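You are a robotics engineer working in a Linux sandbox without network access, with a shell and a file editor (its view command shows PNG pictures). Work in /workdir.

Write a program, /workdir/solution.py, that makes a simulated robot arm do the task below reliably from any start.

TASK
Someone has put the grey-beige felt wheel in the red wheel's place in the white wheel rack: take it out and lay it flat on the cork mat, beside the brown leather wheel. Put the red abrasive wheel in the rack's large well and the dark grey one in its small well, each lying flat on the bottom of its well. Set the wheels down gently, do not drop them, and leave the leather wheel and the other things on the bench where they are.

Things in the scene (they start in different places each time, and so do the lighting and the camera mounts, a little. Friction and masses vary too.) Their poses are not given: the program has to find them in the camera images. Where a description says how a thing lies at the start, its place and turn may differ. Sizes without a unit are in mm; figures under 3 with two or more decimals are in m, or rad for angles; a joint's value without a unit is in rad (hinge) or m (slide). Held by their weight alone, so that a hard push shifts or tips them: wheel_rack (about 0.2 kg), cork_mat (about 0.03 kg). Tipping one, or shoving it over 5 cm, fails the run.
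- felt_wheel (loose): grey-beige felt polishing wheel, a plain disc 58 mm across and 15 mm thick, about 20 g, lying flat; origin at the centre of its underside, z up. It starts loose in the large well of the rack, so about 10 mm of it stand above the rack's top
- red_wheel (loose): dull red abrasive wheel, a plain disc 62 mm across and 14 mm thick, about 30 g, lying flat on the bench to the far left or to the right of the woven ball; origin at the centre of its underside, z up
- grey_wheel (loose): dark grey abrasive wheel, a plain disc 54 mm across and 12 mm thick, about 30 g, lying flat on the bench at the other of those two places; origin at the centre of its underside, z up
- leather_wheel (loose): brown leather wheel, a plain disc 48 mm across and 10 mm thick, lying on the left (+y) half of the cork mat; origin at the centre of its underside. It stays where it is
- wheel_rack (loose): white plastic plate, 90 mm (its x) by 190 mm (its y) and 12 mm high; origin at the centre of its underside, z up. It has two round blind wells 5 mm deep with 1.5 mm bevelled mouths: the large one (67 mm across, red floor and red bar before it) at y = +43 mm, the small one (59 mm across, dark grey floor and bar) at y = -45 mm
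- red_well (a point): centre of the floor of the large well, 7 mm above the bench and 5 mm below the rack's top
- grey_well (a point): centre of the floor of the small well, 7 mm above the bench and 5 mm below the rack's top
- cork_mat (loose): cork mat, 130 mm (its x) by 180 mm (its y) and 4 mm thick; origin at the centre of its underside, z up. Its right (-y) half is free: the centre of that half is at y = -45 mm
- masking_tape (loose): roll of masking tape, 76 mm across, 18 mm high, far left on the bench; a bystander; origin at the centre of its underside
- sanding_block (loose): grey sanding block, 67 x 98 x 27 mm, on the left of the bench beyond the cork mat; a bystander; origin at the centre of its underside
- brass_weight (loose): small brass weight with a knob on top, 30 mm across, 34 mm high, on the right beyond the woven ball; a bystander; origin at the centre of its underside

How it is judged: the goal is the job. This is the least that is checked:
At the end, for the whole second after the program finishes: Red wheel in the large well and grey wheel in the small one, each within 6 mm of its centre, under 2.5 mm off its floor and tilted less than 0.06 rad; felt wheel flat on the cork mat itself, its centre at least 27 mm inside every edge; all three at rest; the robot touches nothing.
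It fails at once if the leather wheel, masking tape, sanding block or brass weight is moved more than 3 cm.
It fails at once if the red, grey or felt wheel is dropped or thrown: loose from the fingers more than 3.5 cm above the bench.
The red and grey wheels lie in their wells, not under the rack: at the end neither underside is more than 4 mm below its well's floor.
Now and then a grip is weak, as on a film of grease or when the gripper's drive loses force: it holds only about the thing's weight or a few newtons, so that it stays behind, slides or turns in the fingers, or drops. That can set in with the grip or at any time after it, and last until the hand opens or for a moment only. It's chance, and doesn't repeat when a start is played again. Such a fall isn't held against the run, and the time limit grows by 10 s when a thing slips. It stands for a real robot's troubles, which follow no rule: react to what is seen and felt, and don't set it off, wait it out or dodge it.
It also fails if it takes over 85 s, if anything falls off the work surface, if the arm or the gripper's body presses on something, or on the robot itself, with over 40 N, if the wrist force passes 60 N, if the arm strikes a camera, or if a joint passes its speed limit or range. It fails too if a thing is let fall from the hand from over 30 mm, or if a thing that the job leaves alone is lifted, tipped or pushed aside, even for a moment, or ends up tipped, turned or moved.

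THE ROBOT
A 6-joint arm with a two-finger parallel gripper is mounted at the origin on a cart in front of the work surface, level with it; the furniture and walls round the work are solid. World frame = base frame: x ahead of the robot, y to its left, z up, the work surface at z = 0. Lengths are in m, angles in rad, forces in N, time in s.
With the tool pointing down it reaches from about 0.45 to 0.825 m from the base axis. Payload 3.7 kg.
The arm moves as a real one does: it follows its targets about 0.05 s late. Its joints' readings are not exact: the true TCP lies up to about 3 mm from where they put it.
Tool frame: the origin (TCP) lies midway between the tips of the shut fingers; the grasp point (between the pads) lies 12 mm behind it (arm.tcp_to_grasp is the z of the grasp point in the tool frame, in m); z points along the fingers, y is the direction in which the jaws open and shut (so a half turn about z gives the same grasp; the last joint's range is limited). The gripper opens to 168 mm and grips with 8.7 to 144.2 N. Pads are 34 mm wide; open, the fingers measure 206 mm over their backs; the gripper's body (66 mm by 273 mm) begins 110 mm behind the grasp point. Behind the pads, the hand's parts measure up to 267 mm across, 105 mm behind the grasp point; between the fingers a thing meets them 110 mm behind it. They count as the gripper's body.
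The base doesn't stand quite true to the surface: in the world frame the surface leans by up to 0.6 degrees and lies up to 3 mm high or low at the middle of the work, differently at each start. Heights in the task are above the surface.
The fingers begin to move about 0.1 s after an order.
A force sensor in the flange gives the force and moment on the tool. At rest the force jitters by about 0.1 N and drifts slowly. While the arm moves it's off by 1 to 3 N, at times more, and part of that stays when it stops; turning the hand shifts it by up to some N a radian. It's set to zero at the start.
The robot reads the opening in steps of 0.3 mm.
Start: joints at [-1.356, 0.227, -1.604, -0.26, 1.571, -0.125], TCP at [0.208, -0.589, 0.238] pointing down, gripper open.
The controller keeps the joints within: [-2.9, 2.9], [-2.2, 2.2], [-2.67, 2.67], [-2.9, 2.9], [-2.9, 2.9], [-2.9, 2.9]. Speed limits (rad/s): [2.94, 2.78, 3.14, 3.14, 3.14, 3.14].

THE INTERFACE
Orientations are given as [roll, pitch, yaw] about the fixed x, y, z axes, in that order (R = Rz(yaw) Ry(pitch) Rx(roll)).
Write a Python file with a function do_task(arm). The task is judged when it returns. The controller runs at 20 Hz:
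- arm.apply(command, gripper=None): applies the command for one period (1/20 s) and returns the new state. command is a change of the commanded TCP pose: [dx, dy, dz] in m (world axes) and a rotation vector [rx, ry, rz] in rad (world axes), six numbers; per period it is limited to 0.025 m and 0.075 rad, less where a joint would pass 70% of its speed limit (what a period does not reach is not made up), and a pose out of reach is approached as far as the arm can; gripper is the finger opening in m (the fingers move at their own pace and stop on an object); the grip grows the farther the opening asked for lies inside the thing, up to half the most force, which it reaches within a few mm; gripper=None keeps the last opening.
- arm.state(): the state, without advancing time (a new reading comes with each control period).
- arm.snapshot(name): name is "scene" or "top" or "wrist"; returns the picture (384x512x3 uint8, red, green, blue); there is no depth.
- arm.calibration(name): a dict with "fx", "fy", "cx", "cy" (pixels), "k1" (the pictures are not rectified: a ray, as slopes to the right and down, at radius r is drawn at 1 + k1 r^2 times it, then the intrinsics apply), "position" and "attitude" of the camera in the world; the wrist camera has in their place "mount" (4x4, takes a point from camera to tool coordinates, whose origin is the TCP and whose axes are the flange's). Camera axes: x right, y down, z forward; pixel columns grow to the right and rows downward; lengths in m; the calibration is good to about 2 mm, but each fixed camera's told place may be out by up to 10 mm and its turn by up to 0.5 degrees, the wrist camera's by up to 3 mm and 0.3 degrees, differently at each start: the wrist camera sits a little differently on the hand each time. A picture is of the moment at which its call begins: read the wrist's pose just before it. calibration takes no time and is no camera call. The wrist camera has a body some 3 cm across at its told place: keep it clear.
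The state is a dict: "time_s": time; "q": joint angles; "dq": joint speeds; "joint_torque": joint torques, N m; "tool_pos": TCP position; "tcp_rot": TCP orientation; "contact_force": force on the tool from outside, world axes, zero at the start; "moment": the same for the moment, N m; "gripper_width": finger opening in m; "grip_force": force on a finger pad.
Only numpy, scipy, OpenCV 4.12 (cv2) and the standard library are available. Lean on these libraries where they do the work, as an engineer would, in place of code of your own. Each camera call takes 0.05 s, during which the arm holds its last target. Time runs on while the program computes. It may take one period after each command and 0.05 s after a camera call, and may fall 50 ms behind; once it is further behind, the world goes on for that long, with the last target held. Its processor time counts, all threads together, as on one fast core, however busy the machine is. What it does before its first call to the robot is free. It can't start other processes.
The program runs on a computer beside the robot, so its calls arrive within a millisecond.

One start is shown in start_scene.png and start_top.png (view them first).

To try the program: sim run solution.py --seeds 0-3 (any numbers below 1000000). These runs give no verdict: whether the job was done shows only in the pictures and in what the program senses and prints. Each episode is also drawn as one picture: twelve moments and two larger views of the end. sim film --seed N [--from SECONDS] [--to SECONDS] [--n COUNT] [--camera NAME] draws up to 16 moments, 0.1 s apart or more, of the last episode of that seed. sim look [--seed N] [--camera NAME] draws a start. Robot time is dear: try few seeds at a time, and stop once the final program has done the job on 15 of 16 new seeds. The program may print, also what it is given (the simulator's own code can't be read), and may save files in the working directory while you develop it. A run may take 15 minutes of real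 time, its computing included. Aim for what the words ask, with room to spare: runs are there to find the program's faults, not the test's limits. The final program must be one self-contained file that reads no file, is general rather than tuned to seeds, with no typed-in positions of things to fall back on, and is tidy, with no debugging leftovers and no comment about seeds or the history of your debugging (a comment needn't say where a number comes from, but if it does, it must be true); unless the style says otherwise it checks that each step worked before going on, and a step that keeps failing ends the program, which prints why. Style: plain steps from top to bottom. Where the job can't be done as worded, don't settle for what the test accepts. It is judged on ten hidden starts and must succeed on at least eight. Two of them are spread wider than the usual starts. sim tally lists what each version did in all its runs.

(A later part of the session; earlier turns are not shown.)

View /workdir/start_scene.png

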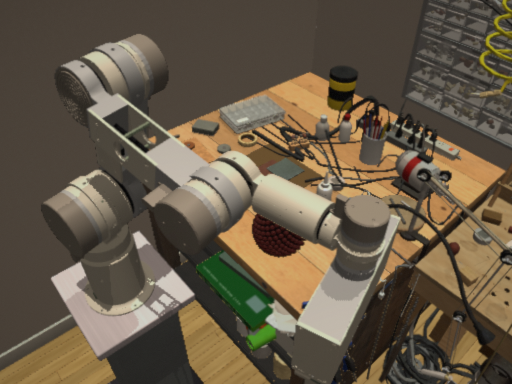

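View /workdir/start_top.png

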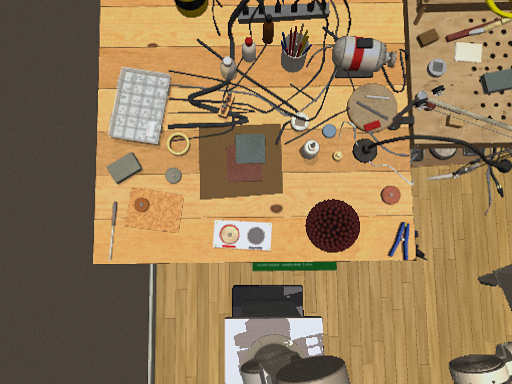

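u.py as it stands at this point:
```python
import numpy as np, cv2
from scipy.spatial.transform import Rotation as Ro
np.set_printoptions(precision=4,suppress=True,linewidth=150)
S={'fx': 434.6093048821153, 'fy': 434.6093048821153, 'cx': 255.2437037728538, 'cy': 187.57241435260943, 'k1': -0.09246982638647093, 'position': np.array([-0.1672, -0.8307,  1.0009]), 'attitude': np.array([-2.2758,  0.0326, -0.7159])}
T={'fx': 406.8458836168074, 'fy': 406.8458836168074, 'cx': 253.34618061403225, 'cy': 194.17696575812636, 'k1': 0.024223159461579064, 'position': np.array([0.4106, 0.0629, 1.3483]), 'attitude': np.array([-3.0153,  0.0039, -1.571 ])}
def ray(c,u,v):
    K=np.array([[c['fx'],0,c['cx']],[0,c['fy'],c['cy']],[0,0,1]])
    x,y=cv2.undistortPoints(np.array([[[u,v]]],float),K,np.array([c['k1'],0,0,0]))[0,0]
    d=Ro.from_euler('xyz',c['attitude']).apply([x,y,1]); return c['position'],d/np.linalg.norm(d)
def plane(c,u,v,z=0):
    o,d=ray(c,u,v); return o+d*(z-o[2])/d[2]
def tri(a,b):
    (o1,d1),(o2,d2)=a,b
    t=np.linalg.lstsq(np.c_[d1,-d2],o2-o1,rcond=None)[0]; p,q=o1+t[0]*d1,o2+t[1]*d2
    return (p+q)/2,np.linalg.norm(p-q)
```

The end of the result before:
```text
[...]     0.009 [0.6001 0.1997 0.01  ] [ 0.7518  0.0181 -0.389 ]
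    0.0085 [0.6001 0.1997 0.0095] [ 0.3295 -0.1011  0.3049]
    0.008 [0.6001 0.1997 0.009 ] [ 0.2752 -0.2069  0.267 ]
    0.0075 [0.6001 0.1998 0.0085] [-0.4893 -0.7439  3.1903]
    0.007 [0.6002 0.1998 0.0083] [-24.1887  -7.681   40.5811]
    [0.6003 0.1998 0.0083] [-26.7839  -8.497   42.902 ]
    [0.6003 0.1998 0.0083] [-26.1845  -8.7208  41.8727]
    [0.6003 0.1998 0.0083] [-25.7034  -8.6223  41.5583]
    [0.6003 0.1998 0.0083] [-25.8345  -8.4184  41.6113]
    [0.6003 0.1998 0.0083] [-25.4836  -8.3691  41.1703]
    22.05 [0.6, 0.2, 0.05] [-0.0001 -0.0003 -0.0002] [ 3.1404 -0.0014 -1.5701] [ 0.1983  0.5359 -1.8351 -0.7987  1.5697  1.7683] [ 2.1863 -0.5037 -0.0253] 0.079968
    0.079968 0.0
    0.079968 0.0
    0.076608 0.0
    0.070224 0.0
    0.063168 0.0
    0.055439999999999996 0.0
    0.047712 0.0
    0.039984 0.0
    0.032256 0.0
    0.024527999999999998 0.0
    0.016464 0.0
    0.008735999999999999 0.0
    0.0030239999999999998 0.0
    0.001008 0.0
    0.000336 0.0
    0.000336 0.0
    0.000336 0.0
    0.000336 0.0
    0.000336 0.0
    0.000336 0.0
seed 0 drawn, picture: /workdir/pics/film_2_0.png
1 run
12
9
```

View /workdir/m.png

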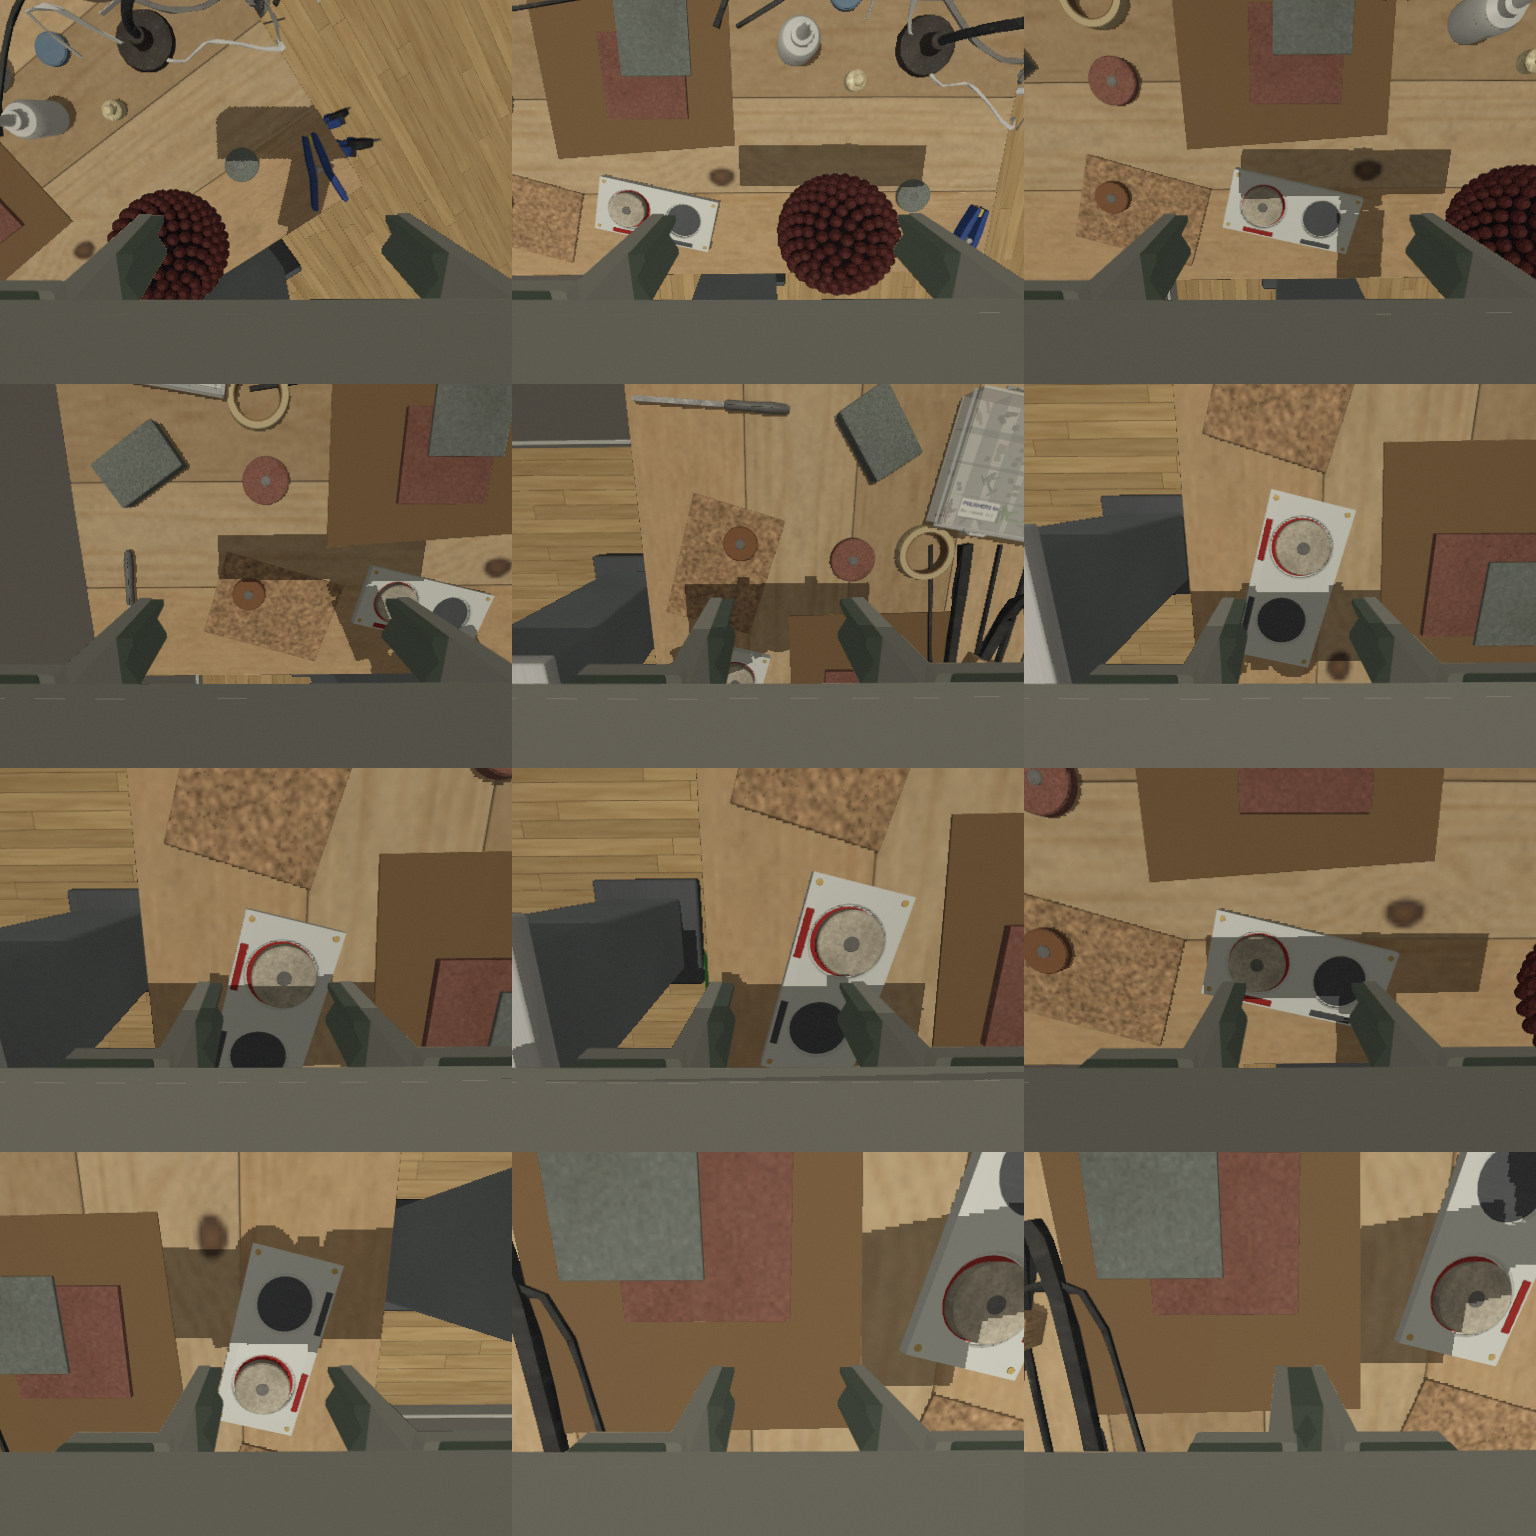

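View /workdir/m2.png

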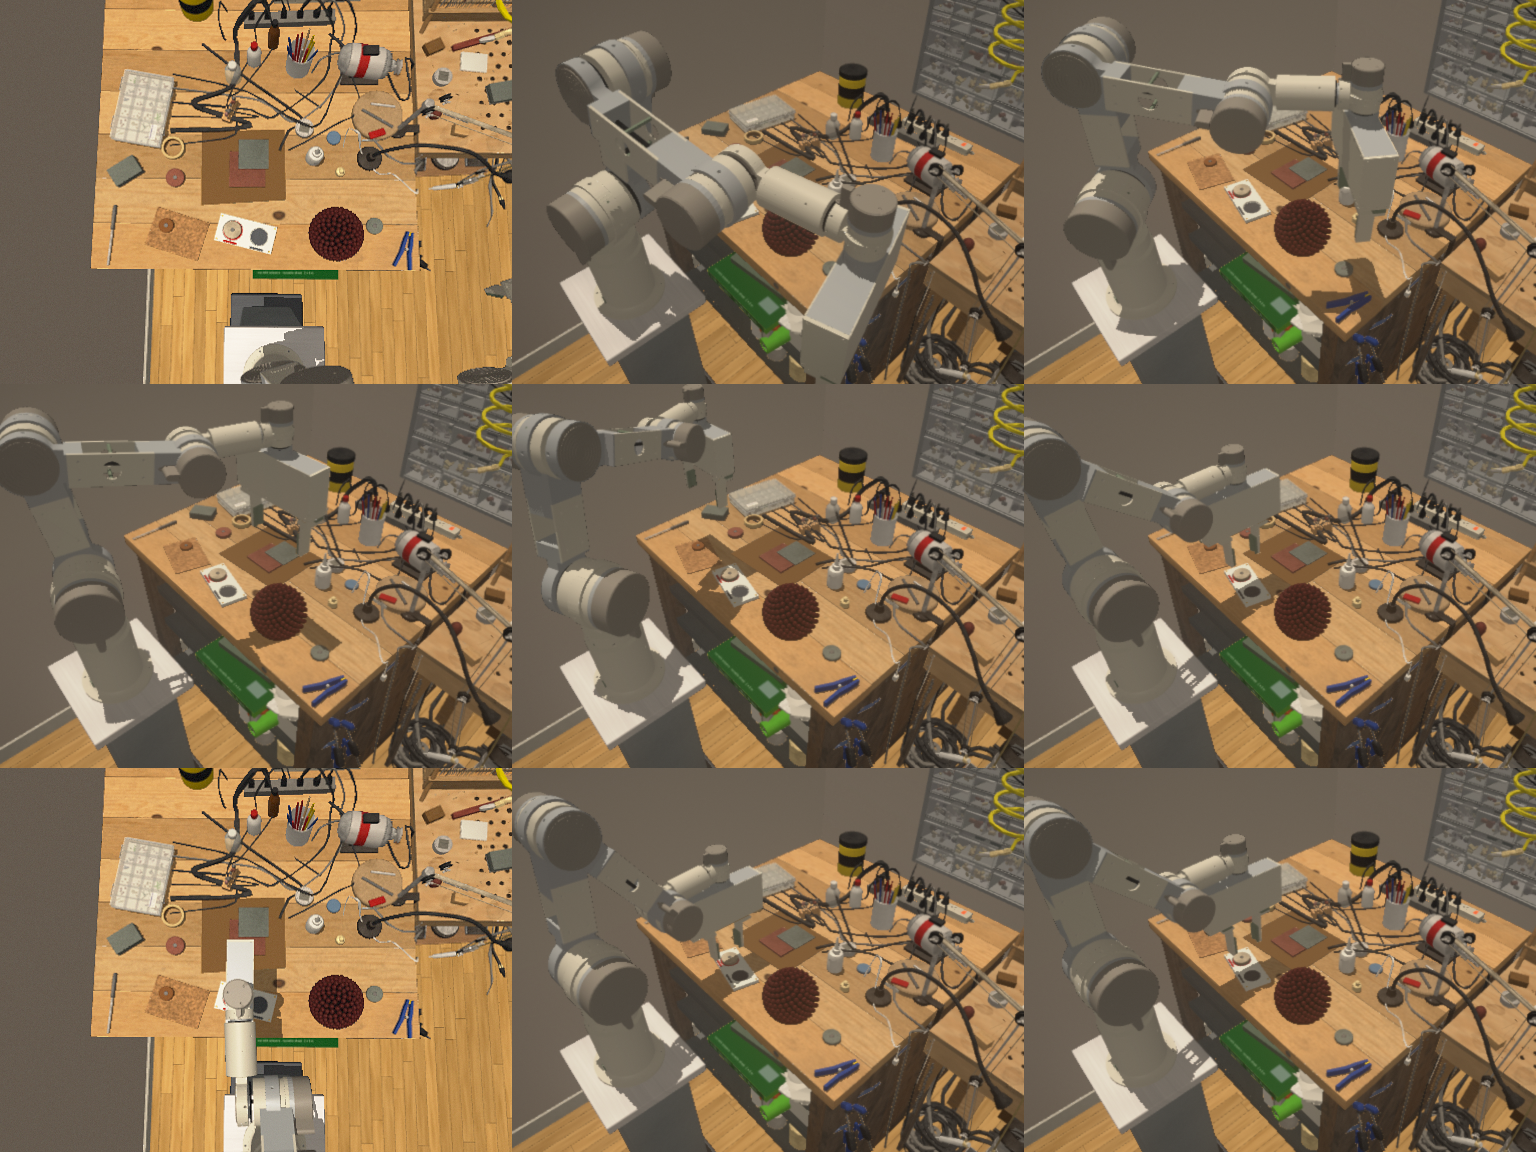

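```bash
cd /workdir; cat > t1.py <<'E'
from u import *
import pickle
sh=pickle.load(open('d/p1.pk','rb'))
sc=[s for s in sh if s[0]=='scene']; w=[s for s in sh if s[0]=='wrist']
a=cv2.resize(sc[5][3][120:380,240:512,::-1],None,fx=4,fy=4,interpolation=cv2.INTER_CUBIC)
# epipolar ticks: for top-view neck pixels, draw candidate heights in scene view
def proj(c,P):
    q=Ro.from_euler('xyz',c['attitude']).inv().apply(P-c['position']); x=q[:2]/q[2]; x=x*(1+c['k1']*x@x); return x*c['fx']+[c['cx'],c['cy']]
for (X,Y) in [(705,485),(760,458),(850,435),(960,428),(1080,438),(1200,465),(1300,545),(437,457),(532,870)]:
    u,v=230+(X-2)/5,60+(Y-2)/5
    for z in np.arange(0,.45,.05):
        P=plane(T,u,v,z); p=(proj(S,P)-[240,120])*4+1.5
        cv2.circle(a,tuple(int(k) for k in p),2,(0,255,0) if round(z*20)%2==0 else (255,255,0),-1)
        if z==0: cv2.putText(a,str(X),tuple(int(k) for k in p),0,.4,(255,0,0))
    print(X,[plane(T,u,v,z)[:2].round(3).tolist() for z in (0,.1,.2,.3)])
cv2.imwrite('m.png',a)
crop=lambda i,x,y:cv2.resize(w[i][3][y-60:y+60,x-60:x+60,::-1],None,fx=4,fy=4,interpolation=cv2.INTER_NEAREST)
cv2.imwrite('m2.png',np.vstack([np.hstack([crop(0,242,165),crop(2,90,80),crop(6,282,205)]),np.hstack([crop(5,257,235),crop(4,228,160),crop(11,275,250)])]))
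print(tri(ray(T,336,233.6),ray(S,278.5,227.5)))
E
python3 t1.py
```

View /workdir/m.png

View /workdir/m2.png

```text
705 [[0.709, -0.327], [0.687, -0.298], [0.665, -0.269], [0.643, -0.24]]
760 [[0.728, -0.364], [0.704, -0.333], [0.681, -0.301], [0.657, -0.269]]
850 [[0.743, -0.425], [0.719, -0.389], [0.694, -0.353], [0.669, -0.317]]
960 [[0.748, -0.499], [0.723, -0.458], [0.698, -0.416], [0.673, -0.374]]
1080 [[0.741, -0.579], [0.716, -0.531], [0.692, -0.484], [0.667, -0.436]]
1200 [[0.722, -0.657], [0.699, -0.604], [0.676, -0.55], [0.653, -0.497]]
1300 [[0.667, -0.719], [0.648, -0.661], [0.629, -0.603], [0.61, -0.545]]
437 [[0.729, -0.147], [0.705, -0.132], [0.682, -0.116], [0.658, -0.1]]
532 [[0.451, -0.204], [0.448, -0.184], [0.445, -0.164], [0.442, -0.145]]
(array([ 0.4468, -0.1854,  0.0894]), np.float64(0.0031737374474080553))
```

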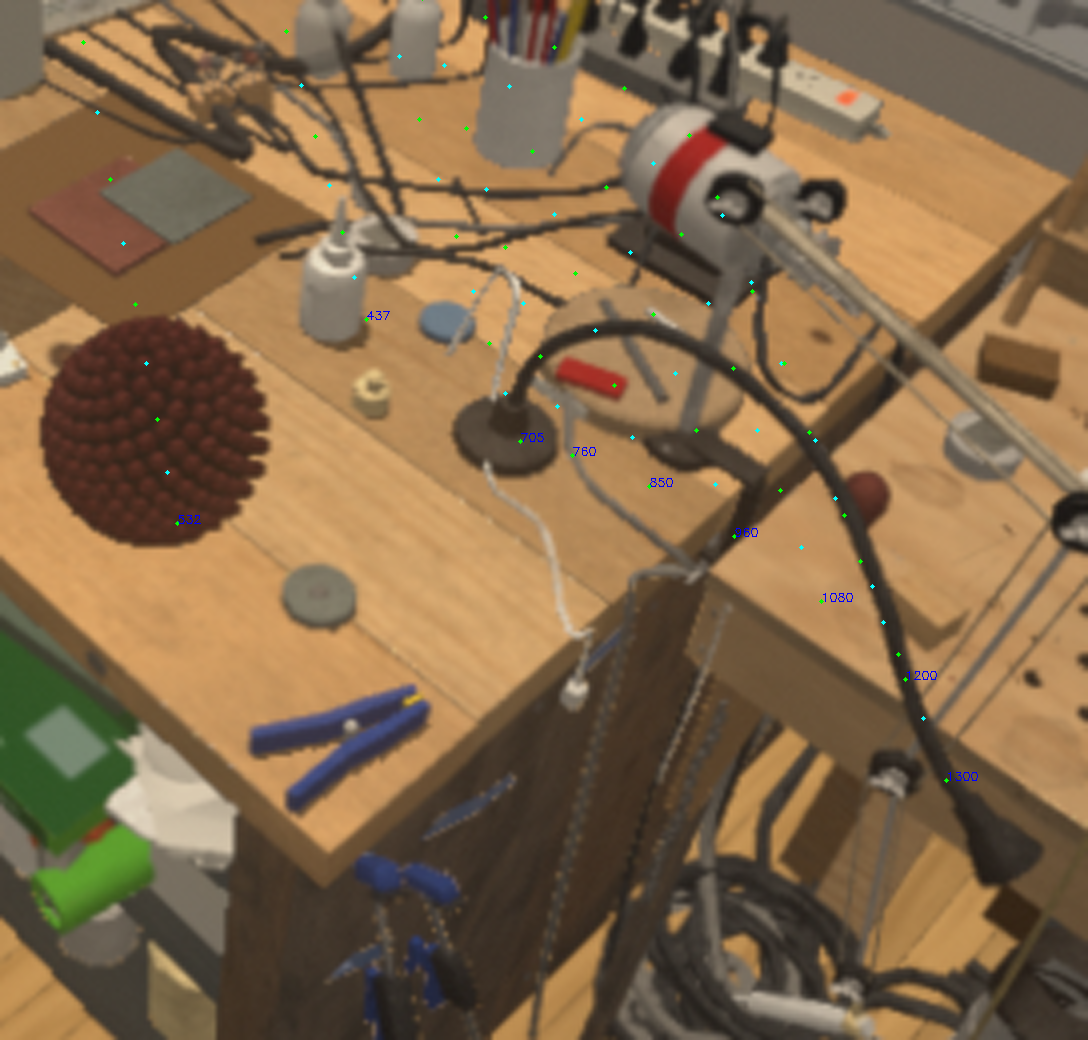

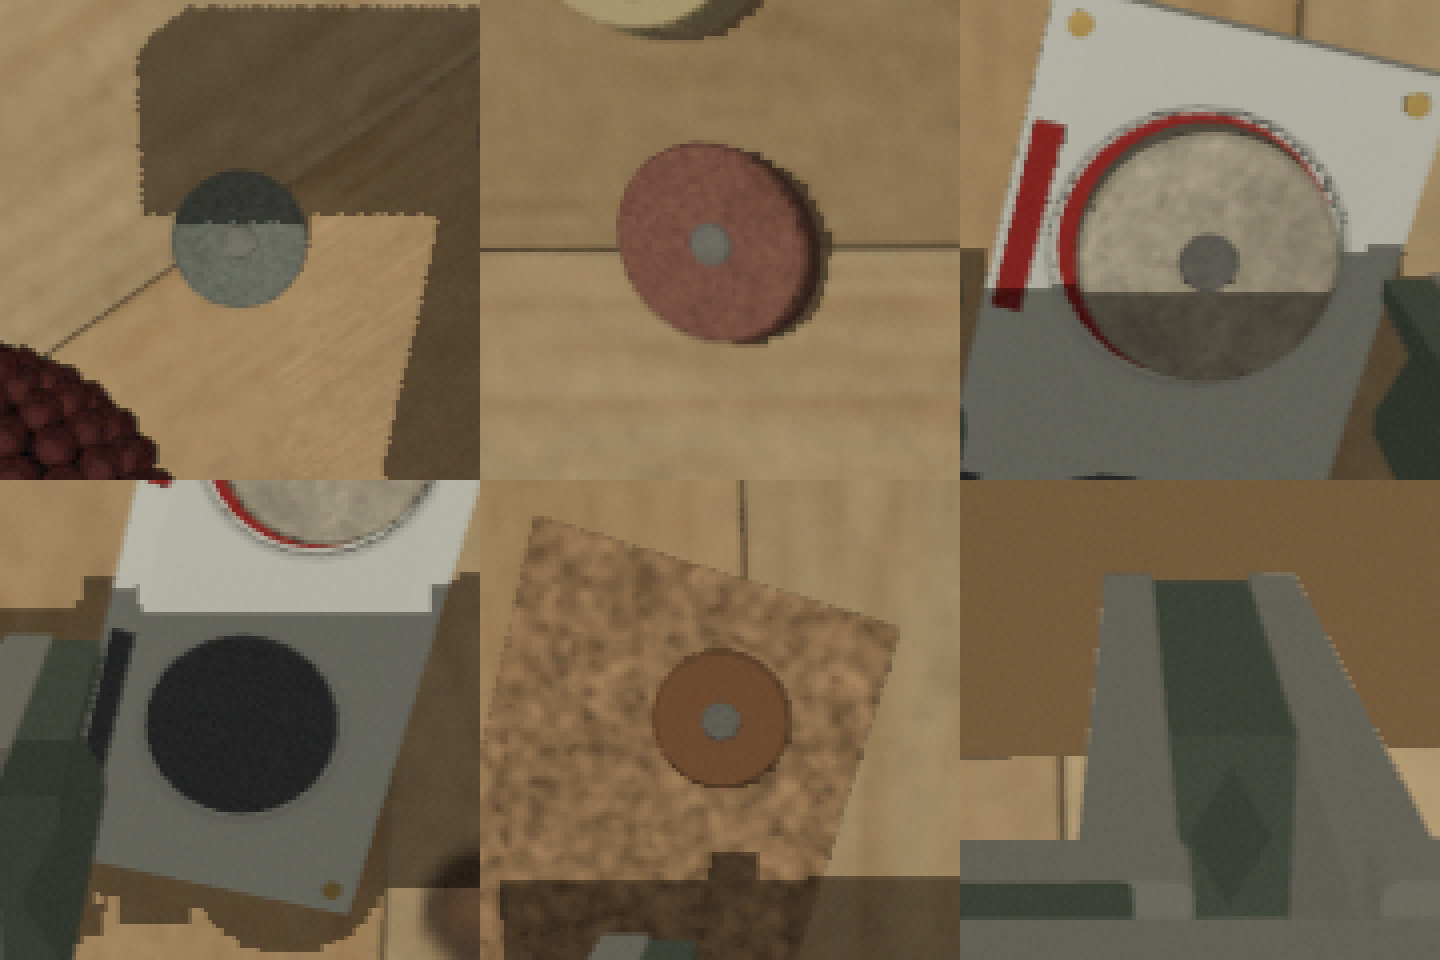

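```bash
cd /workdir; cat > t2.py <<'E'
from u import *
import time
R=Ro.from_euler('xyz',T['attitude']).as_matrix()
def proj(P):
    q=(P-T['position'])@R; x=q[...,:2]/q[...,2:]; x=x*(1+T['k1']*(x*x).sum(-1,keepdims=True)); return (x*T['fx']+[T['cx'],T['cy']]).astype(np.float32)
st=.0025
def rect(im,z):
    X,Y=np.meshgrid(np.arange(.3,.9,st),np.arange(-.6,.7,st),indexing='ij'); P=np.dstack([X,Y,X*0+z]); uv=proj(P)
    return cv2.remap(im,uv[...,0],uv[...,1],cv2.INTER_LINEAR),P
def ring(f,r,d,c):
    s=0
    for a in np.arange(24)*np.pi/12:
        u=np.array([np.cos(a),np.sin(a)])/st
        sh=lambda v:cv2.warpAffine(f,np.float32([[1,0,-v[0]],[0,1,-v[1]]]),f.shape[::-1],borderMode=cv2.BORDER_REPLICATE)
        s=s+np.clip((sh(u*(r-d))-sh(u*(r+d)))/c,-1,1)
    return s/24
for s in range(48):
    im=cv2.imread(f'tops/{s}.png')[:,:,::-1]
    L=np.log(im.astype(np.float32)+8)
    I,P=rect(L,.012); bench=np.median(I[40:120,80:400].reshape(-1,3),0); I=I-bench
    out=f'{s} bench {bench.round(2)}'
    for n,f,r,c in (('red',I[...,0]-I[...,1],.031,.15),('grey',I[...,2]-I[...,0],.027,.3)):
        S_=ring(np.ascontiguousarray(f),r,.004,c); out+='\n    '+n
        for k in range(3):
            i,j=np.unravel_index(S_.argmax(),S_.shape); col=np.median(I[i-7:i+8,j-7:j+8].reshape(-1,3),0)
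            out+=f' | {S_[i,j]:.2f} {P[i,j,0]:.2f},{P[i,j,1]:.2f} G{col[1]:.2f} rg{col[0]-col[1]:.2f} bg{col[2]-col[1]:.2f}'
            cv2.circle(S_,(int(j),int(i)),15,-1,-1)
    print(out)
E
python3 t2.py
```

```text
0 bench [5.39 5.12 4.66]
    red | 1.00 0.64,0.33 G-0.49 rg0.21 bg0.22 | 0.71 0.46,0.14 G0.11 rg-0.15 bg0.24 | 0.68 0.74,0.34 G-0.12 rg0.01 bg0.01
    grey | 1.00 0.48,-0.33 G-0.23 rg-0.27 bg0.33 | 1.00 0.77,-0.20 G-0.19 rg-0.43 bg0.57 | 0.70 0.72,-0.14 G0.21 rg-0.22 bg0.36
1 bench [5.41 5.1  4.56]
    red | 1.00 0.63,-0.26 G-0.52 rg0.20 bg0.24 | 0.74 0.47,0.12 G0.08 rg-0.16 bg0.27 | 0.68 0.77,0.35 G-0.14 rg0.00 bg0.01
    grey | 1.00 0.65,0.38 G-0.26 rg-0.27 bg0.36 | 1.00 0.81,-0.17 G-0.17 rg-0.45 bg0.59 | 0.71 0.75,-0.11 G0.12 rg-0.23 bg0.38
2 bench [5.44 5.16 4.66]
    red | 1.00 0.61,-0.36 G-0.53 rg0.21 bg0.23 | 0.89 0.47,0.12 G0.10 rg-0.15 bg0.26 | 0.70 0.73,0.33 G-0.07 rg0.01 bg-0.00
    grey | 1.00 0.62,0.32 G-0.24 rg-0.26 bg0.35 | 1.00 0.80,-0.18 G-0.22 rg-0.43 bg0.59 | 0.78 0.72,-0.47 G-0.80 rg-0.20 bg0.36
3 bench [5.4  5.12 4.67]
    red | 1.00 0.60,0.38 G-0.49 rg0.21 bg0.23 | 0.70 0.48,0.05 G0.12 rg-0.15 bg0.25 | 0.64 0.74,0.32 G-0.11 rg-0.00 bg0.01
    grey | 1.00 0.41,-0.30 G-0.22 rg-0.27 bg0.34 | 0.99 0.79,-0.19 G-0.17 rg-0.43 bg0.58 | 0.76 0.71,-0.48 G-0.75 rg-0.17 bg0.37
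4 bench [5.43 5.28 4.8 ]
    red | 1.00 0.52,-0.38 G-0.52 rg0.34 bg0.21 | 0.98 0.72,0.34 G-0.13 rg0.13 bg-0.01 | 0.63 0.80,-0.32 G-0.68 rg0.33 bg0.30
    grey | 1.00 0.56,0.35 G-0.24 rg-0.14 bg0.34 | 0.99 0.77,-0.17 G-0.19 rg-0.31 bg0.58 | 0.86 0.71,-0.11 G0.10 rg-0.19 bg0.47
5 bench [5.42 5.26 4.74]
    red | 1.00 0.57,0.34 G-0.53 rg0.37 bg0.24 | 0.98 0.75,0.32 G-0.15 rg0.14 bg-0.01 | 0.73 0.47,0.05 G0.11 rg-0.11 bg0.26
    grey | 0.99 0.55,-0.35 G-0.24 rg-0.12 bg0.35 | 0.97 0.78,-0.18 G-0.19 rg-0.30 bg0.59 | 0.86 0.73,-0.12 G0.07 rg-0.19 bg0.45
6 bench [5.33 5.13 4.68]
    red | 1.00 0.58,0.36 G-0.44 rg0.25 bg0.19 | 1.00 0.76,0.31 G-0.12 rg0.08 bg0.00 | 0.65 0.47,0.12 G0.11 rg-0.11 bg0.25
    grey | 0.99 0.79,-0.18 G-0.13 rg-0.32 bg0.56 | 0.88 0.74,-0.12 G0.10 rg-0.20 bg0.43 | 0.77 0.82,-0.09 G-0.23 rg-0.12 bg0.29
7 bench [5.36 5.09 4.61]
    red | 1.00 0.60,0.45 G-0.52 rg0.22 bg0.23 | 0.95 0.76,0.36 G-0.15 rg0.02 bg-0.00 | 0.67 0.44,0.23 G0.11 rg-0.15 bg0.26
    grey | 1.00 0.80,-0.16 G-0.18 rg-0.43 bg0.60 | 0.78 0.75,-0.10 G0.17 rg-0.28 bg0.40 | 0.78 0.44,-0.27 G-0.26 rg-0.26 bg0.35
8 bench [5.45 5.28 4.74]
    red | 1.00 0.60,-0.35 G-0.53 rg0.36 bg0.23 | 0.98 0.73,0.33 G-0.13 rg0.13 bg-0.01 | 0.61 0.50,-0.13 G-1.71 rg0.58 bg0.47
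    grey | 1.00 0.61,0.37 G-0.24 rg-0.12 bg0.35 | 0.97 0.78,-0.17 G-0.20 rg-0.30 bg0.59 | 0.88 0.73,-0.11 G0.12 rg-0.20 bg0.44
9 bench [5.47 5.23 4.73]
    red | 1.00 0.55,-0.38 G-0.51 rg0.25 bg0.22 | 0.95 0.76,0.32 G-0.15 rg0.04 bg0.00 | 0.88 0.48,0.14 G0.11 rg-0.12 bg0.26
    grey | 1.00 0.58,0.36 G-0.23 rg-0.23 bg0.35 | 1.00 0.78,-0.20 G-0.14 rg-0.39 bg0.59 | 0.82 0.69,-0.49 G-0.88 rg-0.21 bg0.43
10 bench [5.43 5.14 4.66]
    red | 1.00 0.59,0.33 G-0.47 rg0.19 bg0.20 | 0.86 0.46,0.13 G0.11 rg-0.14 bg0.24 | 0.65 0.83,-0.29 G-0.09 rg-0.08 bg0.11
    grey | 1.00 0.55,-0.27 G-0.22 rg-0.25 bg0.33 | 0.96 0.79,-0.15 G-0.19 rg-0.42 bg0.57 | 0.75 0.73,-0.09 G0.17 rg-0.21 bg0.36
11 bench [5.37 5.1  4.64]
    red | 1.00 0.61,0.36 G-0.51 rg0.21 bg0.22 | 0.70 0.43,0.18 G0.09 rg-0.14 bg0.24 | 0.61 0.79,-0.34 G-0.36 rg0.20 bg0.15
    grey | 1.00 0.50,-0.38 G-0.25 rg-0.26 bg0.33 | 0.99 0.76,-0.19 G-0.20 rg-0.43 bg0.57 | 0.71 0.66,-0.48 G-0.70 rg-0.18 bg0.35
12 bench [5.46 5.2  4.75]
    red | 1.00 0.59,0.32 G-0.51 rg0.23 bg0.21 | 0.89 0.76,0.34 G-0.14 rg0.02 bg-0.01 | 0.87 0.47,0.06 G0.11 rg-0.14 bg0.24
    grey | 1.00 0.54,-0.28 G-0.22 rg-0.25 bg0.33 | 1.00 0.77,-0.18 G-0.15 rg-0.42 bg0.58 | 0.79 0.67,-0.46 G-0.90 rg-0.19 bg0.39
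13 bench [5.39 5.12 4.65]
    red | 0.83 0.49,0.19 G0.12 rg-0.15 bg0.25 | 0.73 0.46,-0.30 G-0.46 rg0.18 bg0.21 | 0.60 0.85,-0.34 G-0.10 rg-0.04 bg0.12
    grey | 1.00 0.66,0.32 G-0.21 rg-0.24 bg0.33 | 1.00 0.81,-0.19 G-0.15 rg-0.39 bg0.56 | 0.72 0.75,-0.13 G0.17 rg-0.21 bg0.36
14 bench [5.44 5.16 4.68]
    red | 1.00 0.58,-0.36 G-0.51 rg0.22 bg0.22 | 0.83 0.70,0.33 G-0.14 rg0.02 bg-0.01 | 0.70 0.44,0.11 G0.10 rg-0.14 bg0.25
    grey | 1.00 0.49,0.25 G-0.24 rg-0.25 bg0.34 | 1.00 0.78,-0.18 G-0.21 rg-0.42 bg0.58 | 0.83 0.69,-0.48 G-0.70 rg-0.24 bg0.36
15 bench [5.44 5.28 4.8 ]
    red | 1.00 0.60,0.37 G-0.45 rg0.30 bg0.19 | 1.00 0.75,0.32 G-0.13 rg0.12 bg0.01 | 0.61 0.82,-0.34 G-0.64 rg0.32 bg0.29
    grey | 1.00 0.56,-0.34 G-0.20 rg-0.13 bg0.32 | 1.00 0.79,-0.19 G-0.15 rg-0.28 bg0.56 | 0.92 0.74,-0.13 G0.04 rg-0.16 bg0.46
16 bench [5.46 5.27 4.76]
    red | 1.00 0.59,-0.27 G-0.52 rg0.29 bg0.23 | 0.93 0.75,0.32 G-0.13 rg0.09 bg-0.00 | 0.80 0.48,0.16 G0.10 rg-0.10 bg0.27
    grey | 1.00 0.63,0.34 G-0.24 rg-0.19 bg0.36 | 1.00 0.79,-0.19 G-0.17 rg-0.35 bg0.60 | 0.80 0.74,-0.13 G0.08 rg-0.18 bg0.44
17 bench [5.35 5.03 4.48]
    red | 1.00 0.53,0.25 G-0.44 rg0.17 bg0.20 | 0.77 0.48,0.04 G0.10 rg-0.15 bg0.27 | 0.77 0.77,0.33 G-0.12 rg-0.01 bg0.02
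    grey | 1.00 0.57,-0.33 G-0.23 rg-0.24 bg0.34 | 1.00 0.80,-0.19 G-0.15 rg-0.40 bg0.58 | 0.77 0.75,-0.13 G0.14 rg-0.26 bg0.38
18 bench [5.38 5.09 4.59]
    red | 1.00 0.57,0.34 G-0.50 rg0.20 bg0.23 | 0.90 0.47,0.16 G0.11 rg-0.16 bg0.25 | 0.65 0.82,-0.33 G-0.12 rg-0.04 bg0.12
    grey | 1.00 0.47,-0.31 G-0.23 rg-0.27 bg0.35 | 0.96 0.78,-0.19 G-0.19 rg-0.44 bg0.58 | 0.80 0.69,-0.48 G-0.72 rg-0.19 bg0.35
19 bench [5.39 5.11 4.63]
    red | 1.00 0.61,0.34 G-0.46 rg0.18 bg0.20 | 0.89 0.47,0.17 G0.10 rg-0.15 bg0.24 | 0.55 0.81,-0.31 G-0.17 rg-0.09 bg0.11
    grey | 1.00 0.62,-0.34 G-0.24 rg-0.27 bg0.34 | 0.95 0.78,-0.17 G-0.19 rg-0.43 bg0.58 | 0.82 0.70,-0.46 G-0.71 rg-0.27 bg0.39
20 bench [5.21 4.91 4.51]
    red | 0.97 0.61,-0.29 G-0.29 rg0.10 bg0.10 | 0.78 0.45,0.09 G0.14 rg-0.18 bg0.17 | 0.57 0.82,-0.30 G-0.05 rg-0.02 bg0.04
    grey | 1.00 0.58,0.39 G-0.13 rg-0.30 bg0.26 | 1.00 0.79,-0.17 G-0.09 rg-0.46 bg0.49 | 0.72 0.72,-0.10 G0.05 rg-0.25 bg0.29
21 bench [5.41 5.15 4.7 ]
    red | 0.85 0.47,0.18 G0.08 rg-0.15 bg0.23 | 0.84 0.40,-0.28 G-0.52 rg0.22 bg0.21 | 0.57 0.78,-0.32 G-0.54 rg0.23 bg0.16
    grey | 1.00 0.58,0.39 G-0.23 rg-0.22 bg0.30 | 1.00 0.76,-0.17 G-0.18 rg-0.40 bg0.56 | 0.79 0.70,-0.11 G-0.02 rg-0.23 bg0.35
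22 bench [5.46 5.29 4.8 ]
    red | 1.00 0.60,-0.23 G-0.53 rg0.36 bg0.21 | 1.00 0.73,0.34 G-0.15 rg0.13 bg-0.01 | 0.77 0.44,0.05 G0.09 rg-0.09 bg0.24
    grey | 1.00 0.60,0.33 G-0.25 rg-0.13 bg0.34 | 0.99 0.76,-0.19 G-0.21 rg-0.30 bg0.58 | 0.84 0.71,-0.13 G0.10 rg-0.18 bg0.43
23 bench [5.24 4.93 4.43]
    red | 1.00 0.60,0.41 G-0.46 rg0.20 bg0.22 | 0.66 0.49,0.08 G-0.03 rg-0.16 bg0.24 | 0.65 0.81,-0.31 G-0.24 rg0.12 bg0.11
    grey | 1.00 0.55,-0.36 G-0.19 rg-0.27 bg0.33 | 0.98 0.78,-0.17 G-0.15 rg-0.44 bg0.57 | 0.73 0.72,-0.10 G0.23 rg-0.22 bg0.35
24 bench [5.36 5.24 4.77]
    red | 1.00 0.57,-0.41 G-0.52 rg0.39 bg0.21 | 0.99 0.75,0.32 G-0.11 rg0.13 bg-0.00 | 0.64 0.41,-0.20 G-1.79 rg0.65 bg0.42
    grey | 1.00 0.80,-0.20 G-0.14 rg-0.28 bg0.59 | 1.00 0.62,0.35 G-0.23 rg-0.10 bg0.34 | 0.90 0.74,-0.14 G-0.00 rg-0.12 bg0.49
25 bench [5.4  5.11 4.63]
    red | 1.00 0.59,-0.23 G-0.39 rg0.17 bg0.19 | 0.67 0.48,0.13 G0.16 rg-0.16 bg0.23 | 0.64 0.77,0.34 G-0.38 rg-0.03 bg0.08
    grey | 1.00 0.62,0.38 G-0.15 rg-0.25 bg0.31 | 0.98 0.78,-0.17 G-0.13 rg-0.39 bg0.54 | 0.72 0.73,-0.11 G0.06 rg-0.21 bg0.34
26 bench [5.4  5.15 4.71]
    red | 1.00 0.57,0.40 G-0.49 rg0.20 bg0.20 | 0.96 0.43,0.11 G0.11 rg-0.15 bg0.24 | 0.62 0.74,0.34 G-0.14 rg0.00 bg-0.00
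    grey | 1.00 0.61,-0.18 G-0.23 rg-0.24 bg0.32 | 1.00 0.78,-0.18 G-0.19 rg-0.40 bg0.56 | 0.76 0.72,-0.11 G0.21 rg-0.24 bg0.37
27 bench [5.38 5.1  4.6 ]
    red | 1.00 0.61,0.39 G-0.53 rg0.21 bg0.24 | 0.89 0.50,0.17 G0.08 rg-0.16 bg0.27 | 0.68 0.77,0.32 G-0.14 rg0.00 bg0.01
    grey | 1.00 0.59,-0.19 G-0.24 rg-0.28 bg0.36 | 0.97 0.79,-0.17 G-0.19 rg-0.45 bg0.60 | 0.83 0.69,-0.45 G-0.81 rg-0.25 bg0.41
28 bench [5.42 5.18 4.75]
    red | 1.00 0.65,-0.21 G-0.51 rg0.22 bg0.22 | 0.78 0.75,0.35 G-0.14 rg0.01 bg-0.00 | 0.75 0.46,0.08 G0.10 rg-0.15 bg0.25
    grey | 1.00 0.56,0.43 G-0.24 rg-0.25 bg0.35 | 0.99 0.79,-0.16 G-0.12 rg-0.43 bg0.58 | 0.74 0.70,-0.45 G-0.80 rg-0.20 bg0.39
29 bench [5.42 5.12 4.62]
    red | 1.00 0.57,-0.37 G-0.52 rg0.21 bg0.23 | 0.80 0.44,0.15 G0.10 rg-0.16 bg0.25 | 0.67 0.72,0.32 G-0.12 rg0.00 bg-0.00
    grey | 1.00 0.56,0.35 G-0.25 rg-0.27 bg0.35 | 1.00 0.76,-0.19 G-0.20 rg-0.44 bg0.58 | 0.73 0.71,-0.12 G0.21 rg-0.24 bg0.37
30 bench [5.32 5.06 4.62]
    red | 1.00 0.62,-0.35 G-0.52 rg0.21 bg0.22 | 0.88 0.46,0.12 G0.06 rg-0.15 bg0.25 | 0.64 0.82,-0.33 G-0.18 rg-0.00 bg0.12
    grey | 1.00 0.58,0.32 G-0.26 rg-0.24 bg0.32 | 1.00 0.79,-0.19 G-0.22 rg-0.44 bg0.58 | 0.77 0.69,-0.47 G-0.80 rg-0.19 bg0.33
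31 bench [5.46 5.21 4.71]
    red | 1.00 0.59,0.41 G-0.51 rg0.25 bg0.22 | 0.96 0.76,0.34 G-0.15 rg0.04 bg0.00 | 0.80 0.46,0.15 G0.11 rg-0.13 bg0.25
    grey | 1.00 0.58,-0.30 G-0.22 rg-0.24 bg0.34 | 0.97 0.78,-0.17 G-0.07 rg-0.41 bg0.58 | 0.82 0.82,-0.08 G-0.23 rg-0.18 bg0.32
32 bench [5.32 5.19 4.75]
    red | 1.00 0.58,0.39 G-0.53 rg0.34 bg0.22 | 0.97 0.75,0.32 G-0.16 rg0.13 bg-0.01 | 0.60 0.51,-0.15 G-1.86 rg0.64 bg0.41
    grey | 1.00 0.61,-0.32 G-0.25 rg-0.15 bg0.34 | 0.99 0.78,-0.17 G-0.20 rg-0.32 bg0.59 | 0.82 0.73,-0.11 G0.03 rg-0.15 bg0.48
33 bench [5.43 5.23 4.82]
    red | 1.00 0.53,-0.32 G-0.53 rg0.26 bg0.21 | 0.90 0.72,0.30 G-0.15 rg0.05 bg-0.02 | 0.71 0.43,0.07 G0.09 rg-0.11 bg0.25
    grey | 1.00 0.54,0.34 G-0.27 rg-0.22 bg0.34 | 1.00 0.76,-0.20 G-0.22 rg-0.40 bg0.58 | 0.76 0.70,-0.13 G-0.04 rg-0.19 bg0.38
34 bench [5.44 5.18 4.67]
    red | 1.00 0.63,0.32 G-0.44 rg0.22 bg0.19 | 0.96 0.76,0.31 G-0.14 rg0.06 bg0.00 | 0.72 0.48,0.17 G0.11 rg-0.11 bg0.25
    grey | 1.00 0.46,-0.32 G-0.21 rg-0.19 bg0.31 | 1.00 0.81,-0.18 G-0.14 rg-0.33 bg0.55 | 0.86 0.75,-0.12 G0.15 rg-0.25 bg0.36
35 bench [5.42 5.15 4.65]
    red | 1.00 0.61,0.41 G-0.43 rg0.17 bg0.19 | 0.80 0.44,0.09 G0.09 rg-0.14 bg0.24 | 0.67 0.74,0.36 G-0.13 rg0.01 bg0.02
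    grey | 1.00 0.60,-0.33 G-0.23 rg-0.23 bg0.32 | 0.99 0.78,-0.18 G-0.20 rg-0.36 bg0.54 | 0.82 0.73,-0.12 G0.17 rg-0.27 bg0.35
36 bench [5.42 5.21 4.69]
    red | 1.00 0.55,-0.28 G-0.48 rg0.27 bg0.20 | 0.97 0.73,0.31 G-0.12 rg0.09 bg-0.01 | 0.82 0.44,0.12 G0.10 rg-0.10 bg0.24
    grey | 1.00 0.57,0.30 G-0.23 rg-0.17 bg0.32 | 1.00 0.77,-0.20 G-0.17 rg-0.32 bg0.56 | 0.85 0.72,-0.14 G0.10 rg-0.21 bg0.40
37 bench [5.4  5.15 4.66]
    red | 1.00 0.52,-0.37 G-0.53 rg0.24 bg0.23 | 0.95 0.73,0.31 G-0.11 rg0.03 bg-0.00 | 0.80 0.43,0.05 G0.10 rg-0.13 bg0.26
    grey | 1.00 0.63,0.30 G-0.24 rg-0.25 bg0.35 | 0.99 0.77,-0.19 G-0.20 rg-0.42 bg0.59 | 0.79 0.71,-0.13 G0.15 rg-0.27 bg0.40
38 bench [5.37 5.13 4.66]
    red | 1.00 0.59,0.33 G-0.47 rg0.23 bg0.20 | 0.95 0.75,0.32 G-0.12 rg0.04 bg0.01 | 0.77 0.41,0.13 G0.11 rg-0.12 bg0.24
    grey | 1.00 0.52,-0.35 G-0.22 rg-0.21 bg0.32 | 1.00 0.77,-0.20 G-0.18 rg-0.37 bg0.56 | 0.87 0.72,-0.13 G0.11 rg-0.24 bg0.41
39 bench [5.48 5.27 4.77]
    red | 1.00 0.62,-0.22 G-0.52 rg0.30 bg0.24 | 1.00 0.76,0.33 G-0.13 rg0.08 bg0.02 | 0.83 0.47,0.18 G0.10 rg-0.11 bg0.26
    grey | 1.00 0.59,0.35 G-0.24 rg-0.19 bg0.35 | 0.99 0.80,-0.19 G-0.20 rg-0.36 bg0.60 | 0.84 0.75,-0.13 G0.15 rg-0.23 bg0.45
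40 bench [5.44 5.18 4.73]
    red | 1.00 0.59,0.41 G-0.47 rg0.20 bg0.19 | 0.80 0.46,0.15 G0.11 rg-0.14 bg0.24 | 0.73 0.75,0.30 G-0.13 rg0.02 bg-0.02
    grey | 1.00 0.41,-0.33 G-0.23 rg-0.23 bg0.32 | 1.00 0.77,-0.21 G-0.19 rg-0.39 bg0.55 | 0.76 0.72,-0.15 G0.14 rg-0.22 bg0.36
41 bench [5.37 5.08 4.61]
    red | 1.00 0.51,-0.39 G-0.45 rg0.18 bg0.20 | 0.87 0.44,0.08 G0.11 rg-0.15 bg0.24 | 0.62 0.79,-0.32 G-0.13 rg-0.02 bg0.11
    grey | 1.00 0.65,0.31 G-0.22 rg-0.25 bg0.33 | 0.97 0.76,-0.18 G-0.17 rg-0.35 bg0.54 | 0.73 0.70,-0.12 G0.18 rg-0.21 bg0.35
42 bench [5.41 5.17 4.73]
    red | 0.89 0.73,0.33 G-0.11 rg0.02 bg0.00 | 0.80 0.49,-0.28 G-0.45 rg0.20 bg0.17 | 0.64 0.44,0.20 G0.11 rg-0.13 bg0.23
    grey | 1.00 0.61,0.32 G-0.20 rg-0.22 bg0.30 | 0.98 0.76,-0.18 G-0.12 rg-0.37 bg0.54 | 0.81 0.79,-0.09 G-0.23 rg-0.16 bg0.29
43 bench [5.46 5.22 4.68]
    red | 1.00 0.60,0.40 G-0.52 rg0.29 bg0.23 | 0.96 0.74,0.31 G-0.12 rg0.08 bg0.00 | 0.71 0.46,0.17 G0.12 rg-0.12 bg0.26
    grey | 1.00 0.58,-0.36 G-0.24 rg-0.18 bg0.35 | 0.98 0.80,-0.18 G-0.18 rg-0.36 bg0.59 | 0.82 0.74,-0.12 G0.18 rg-0.25 bg0.39
44 bench [5.38 5.09 4.59]
    red | 1.00 0.58,-0.33 G-0.60 rg0.21 bg0.23 | 0.71 0.43,0.12 G0.11 rg-0.15 bg0.25 | 0.67 0.74,0.34 G-0.19 rg-0.00 bg0.00
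    grey | 1.00 0.57,0.38 G-0.23 rg-0.26 bg0.34 | 1.00 0.79,-0.19 G-0.18 rg-0.44 bg0.59 | 0.73 0.73,-0.13 G0.02 rg-0.22 bg0.37
45 bench [5.31 5.03 4.54]
    red | 1.00 0.56,-0.28 G-0.53 rg0.21 bg0.23 | 0.71 0.43,0.08 G0.08 rg-0.15 bg0.25 | 0.62 0.80,-0.32 G-0.52 rg0.37 bg0.15
    grey | 1.00 0.59,0.39 G-0.24 rg-0.27 bg0.33 | 1.00 0.77,-0.18 G-0.21 rg-0.43 bg0.58 | 0.74 0.70,-0.11 G-0.10 rg-0.21 bg0.37
46 bench [5.4  5.16 4.65]
    red | 1.00 0.60,0.40 G-0.52 rg0.27 bg0.23 | 0.97 0.76,0.32 G-0.13 rg0.06 bg-0.01 | 0.89 0.47,0.16 G0.12 rg-0.11 bg0.25
    grey | 1.00 0.54,-0.33 G-0.21 rg-0.18 bg0.32 | 1.00 0.80,-0.20 G-0.17 rg-0.39 bg0.59 | 0.84 0.75,-0.14 G0.12 rg-0.26 bg0.39
47 bench [5.38 5.11 4.65]
    red | 1.00 0.58,0.38 G-0.51 rg0.21 bg0.23 | 0.82 0.48,0.11 G0.12 rg-0.16 bg0.27 | 0.76 0.76,0.35 G-0.11 rg-0.01 bg0.02
    grey | 1.00 0.59,-0.29 G-0.24 rg-0.28 bg0.36 | 1.00 0.80,-0.19 G-0.19 rg-0.44 bg0.60 | 0.85 0.72,-0.49 G-0.81 rg-0.23 bg0.40
```

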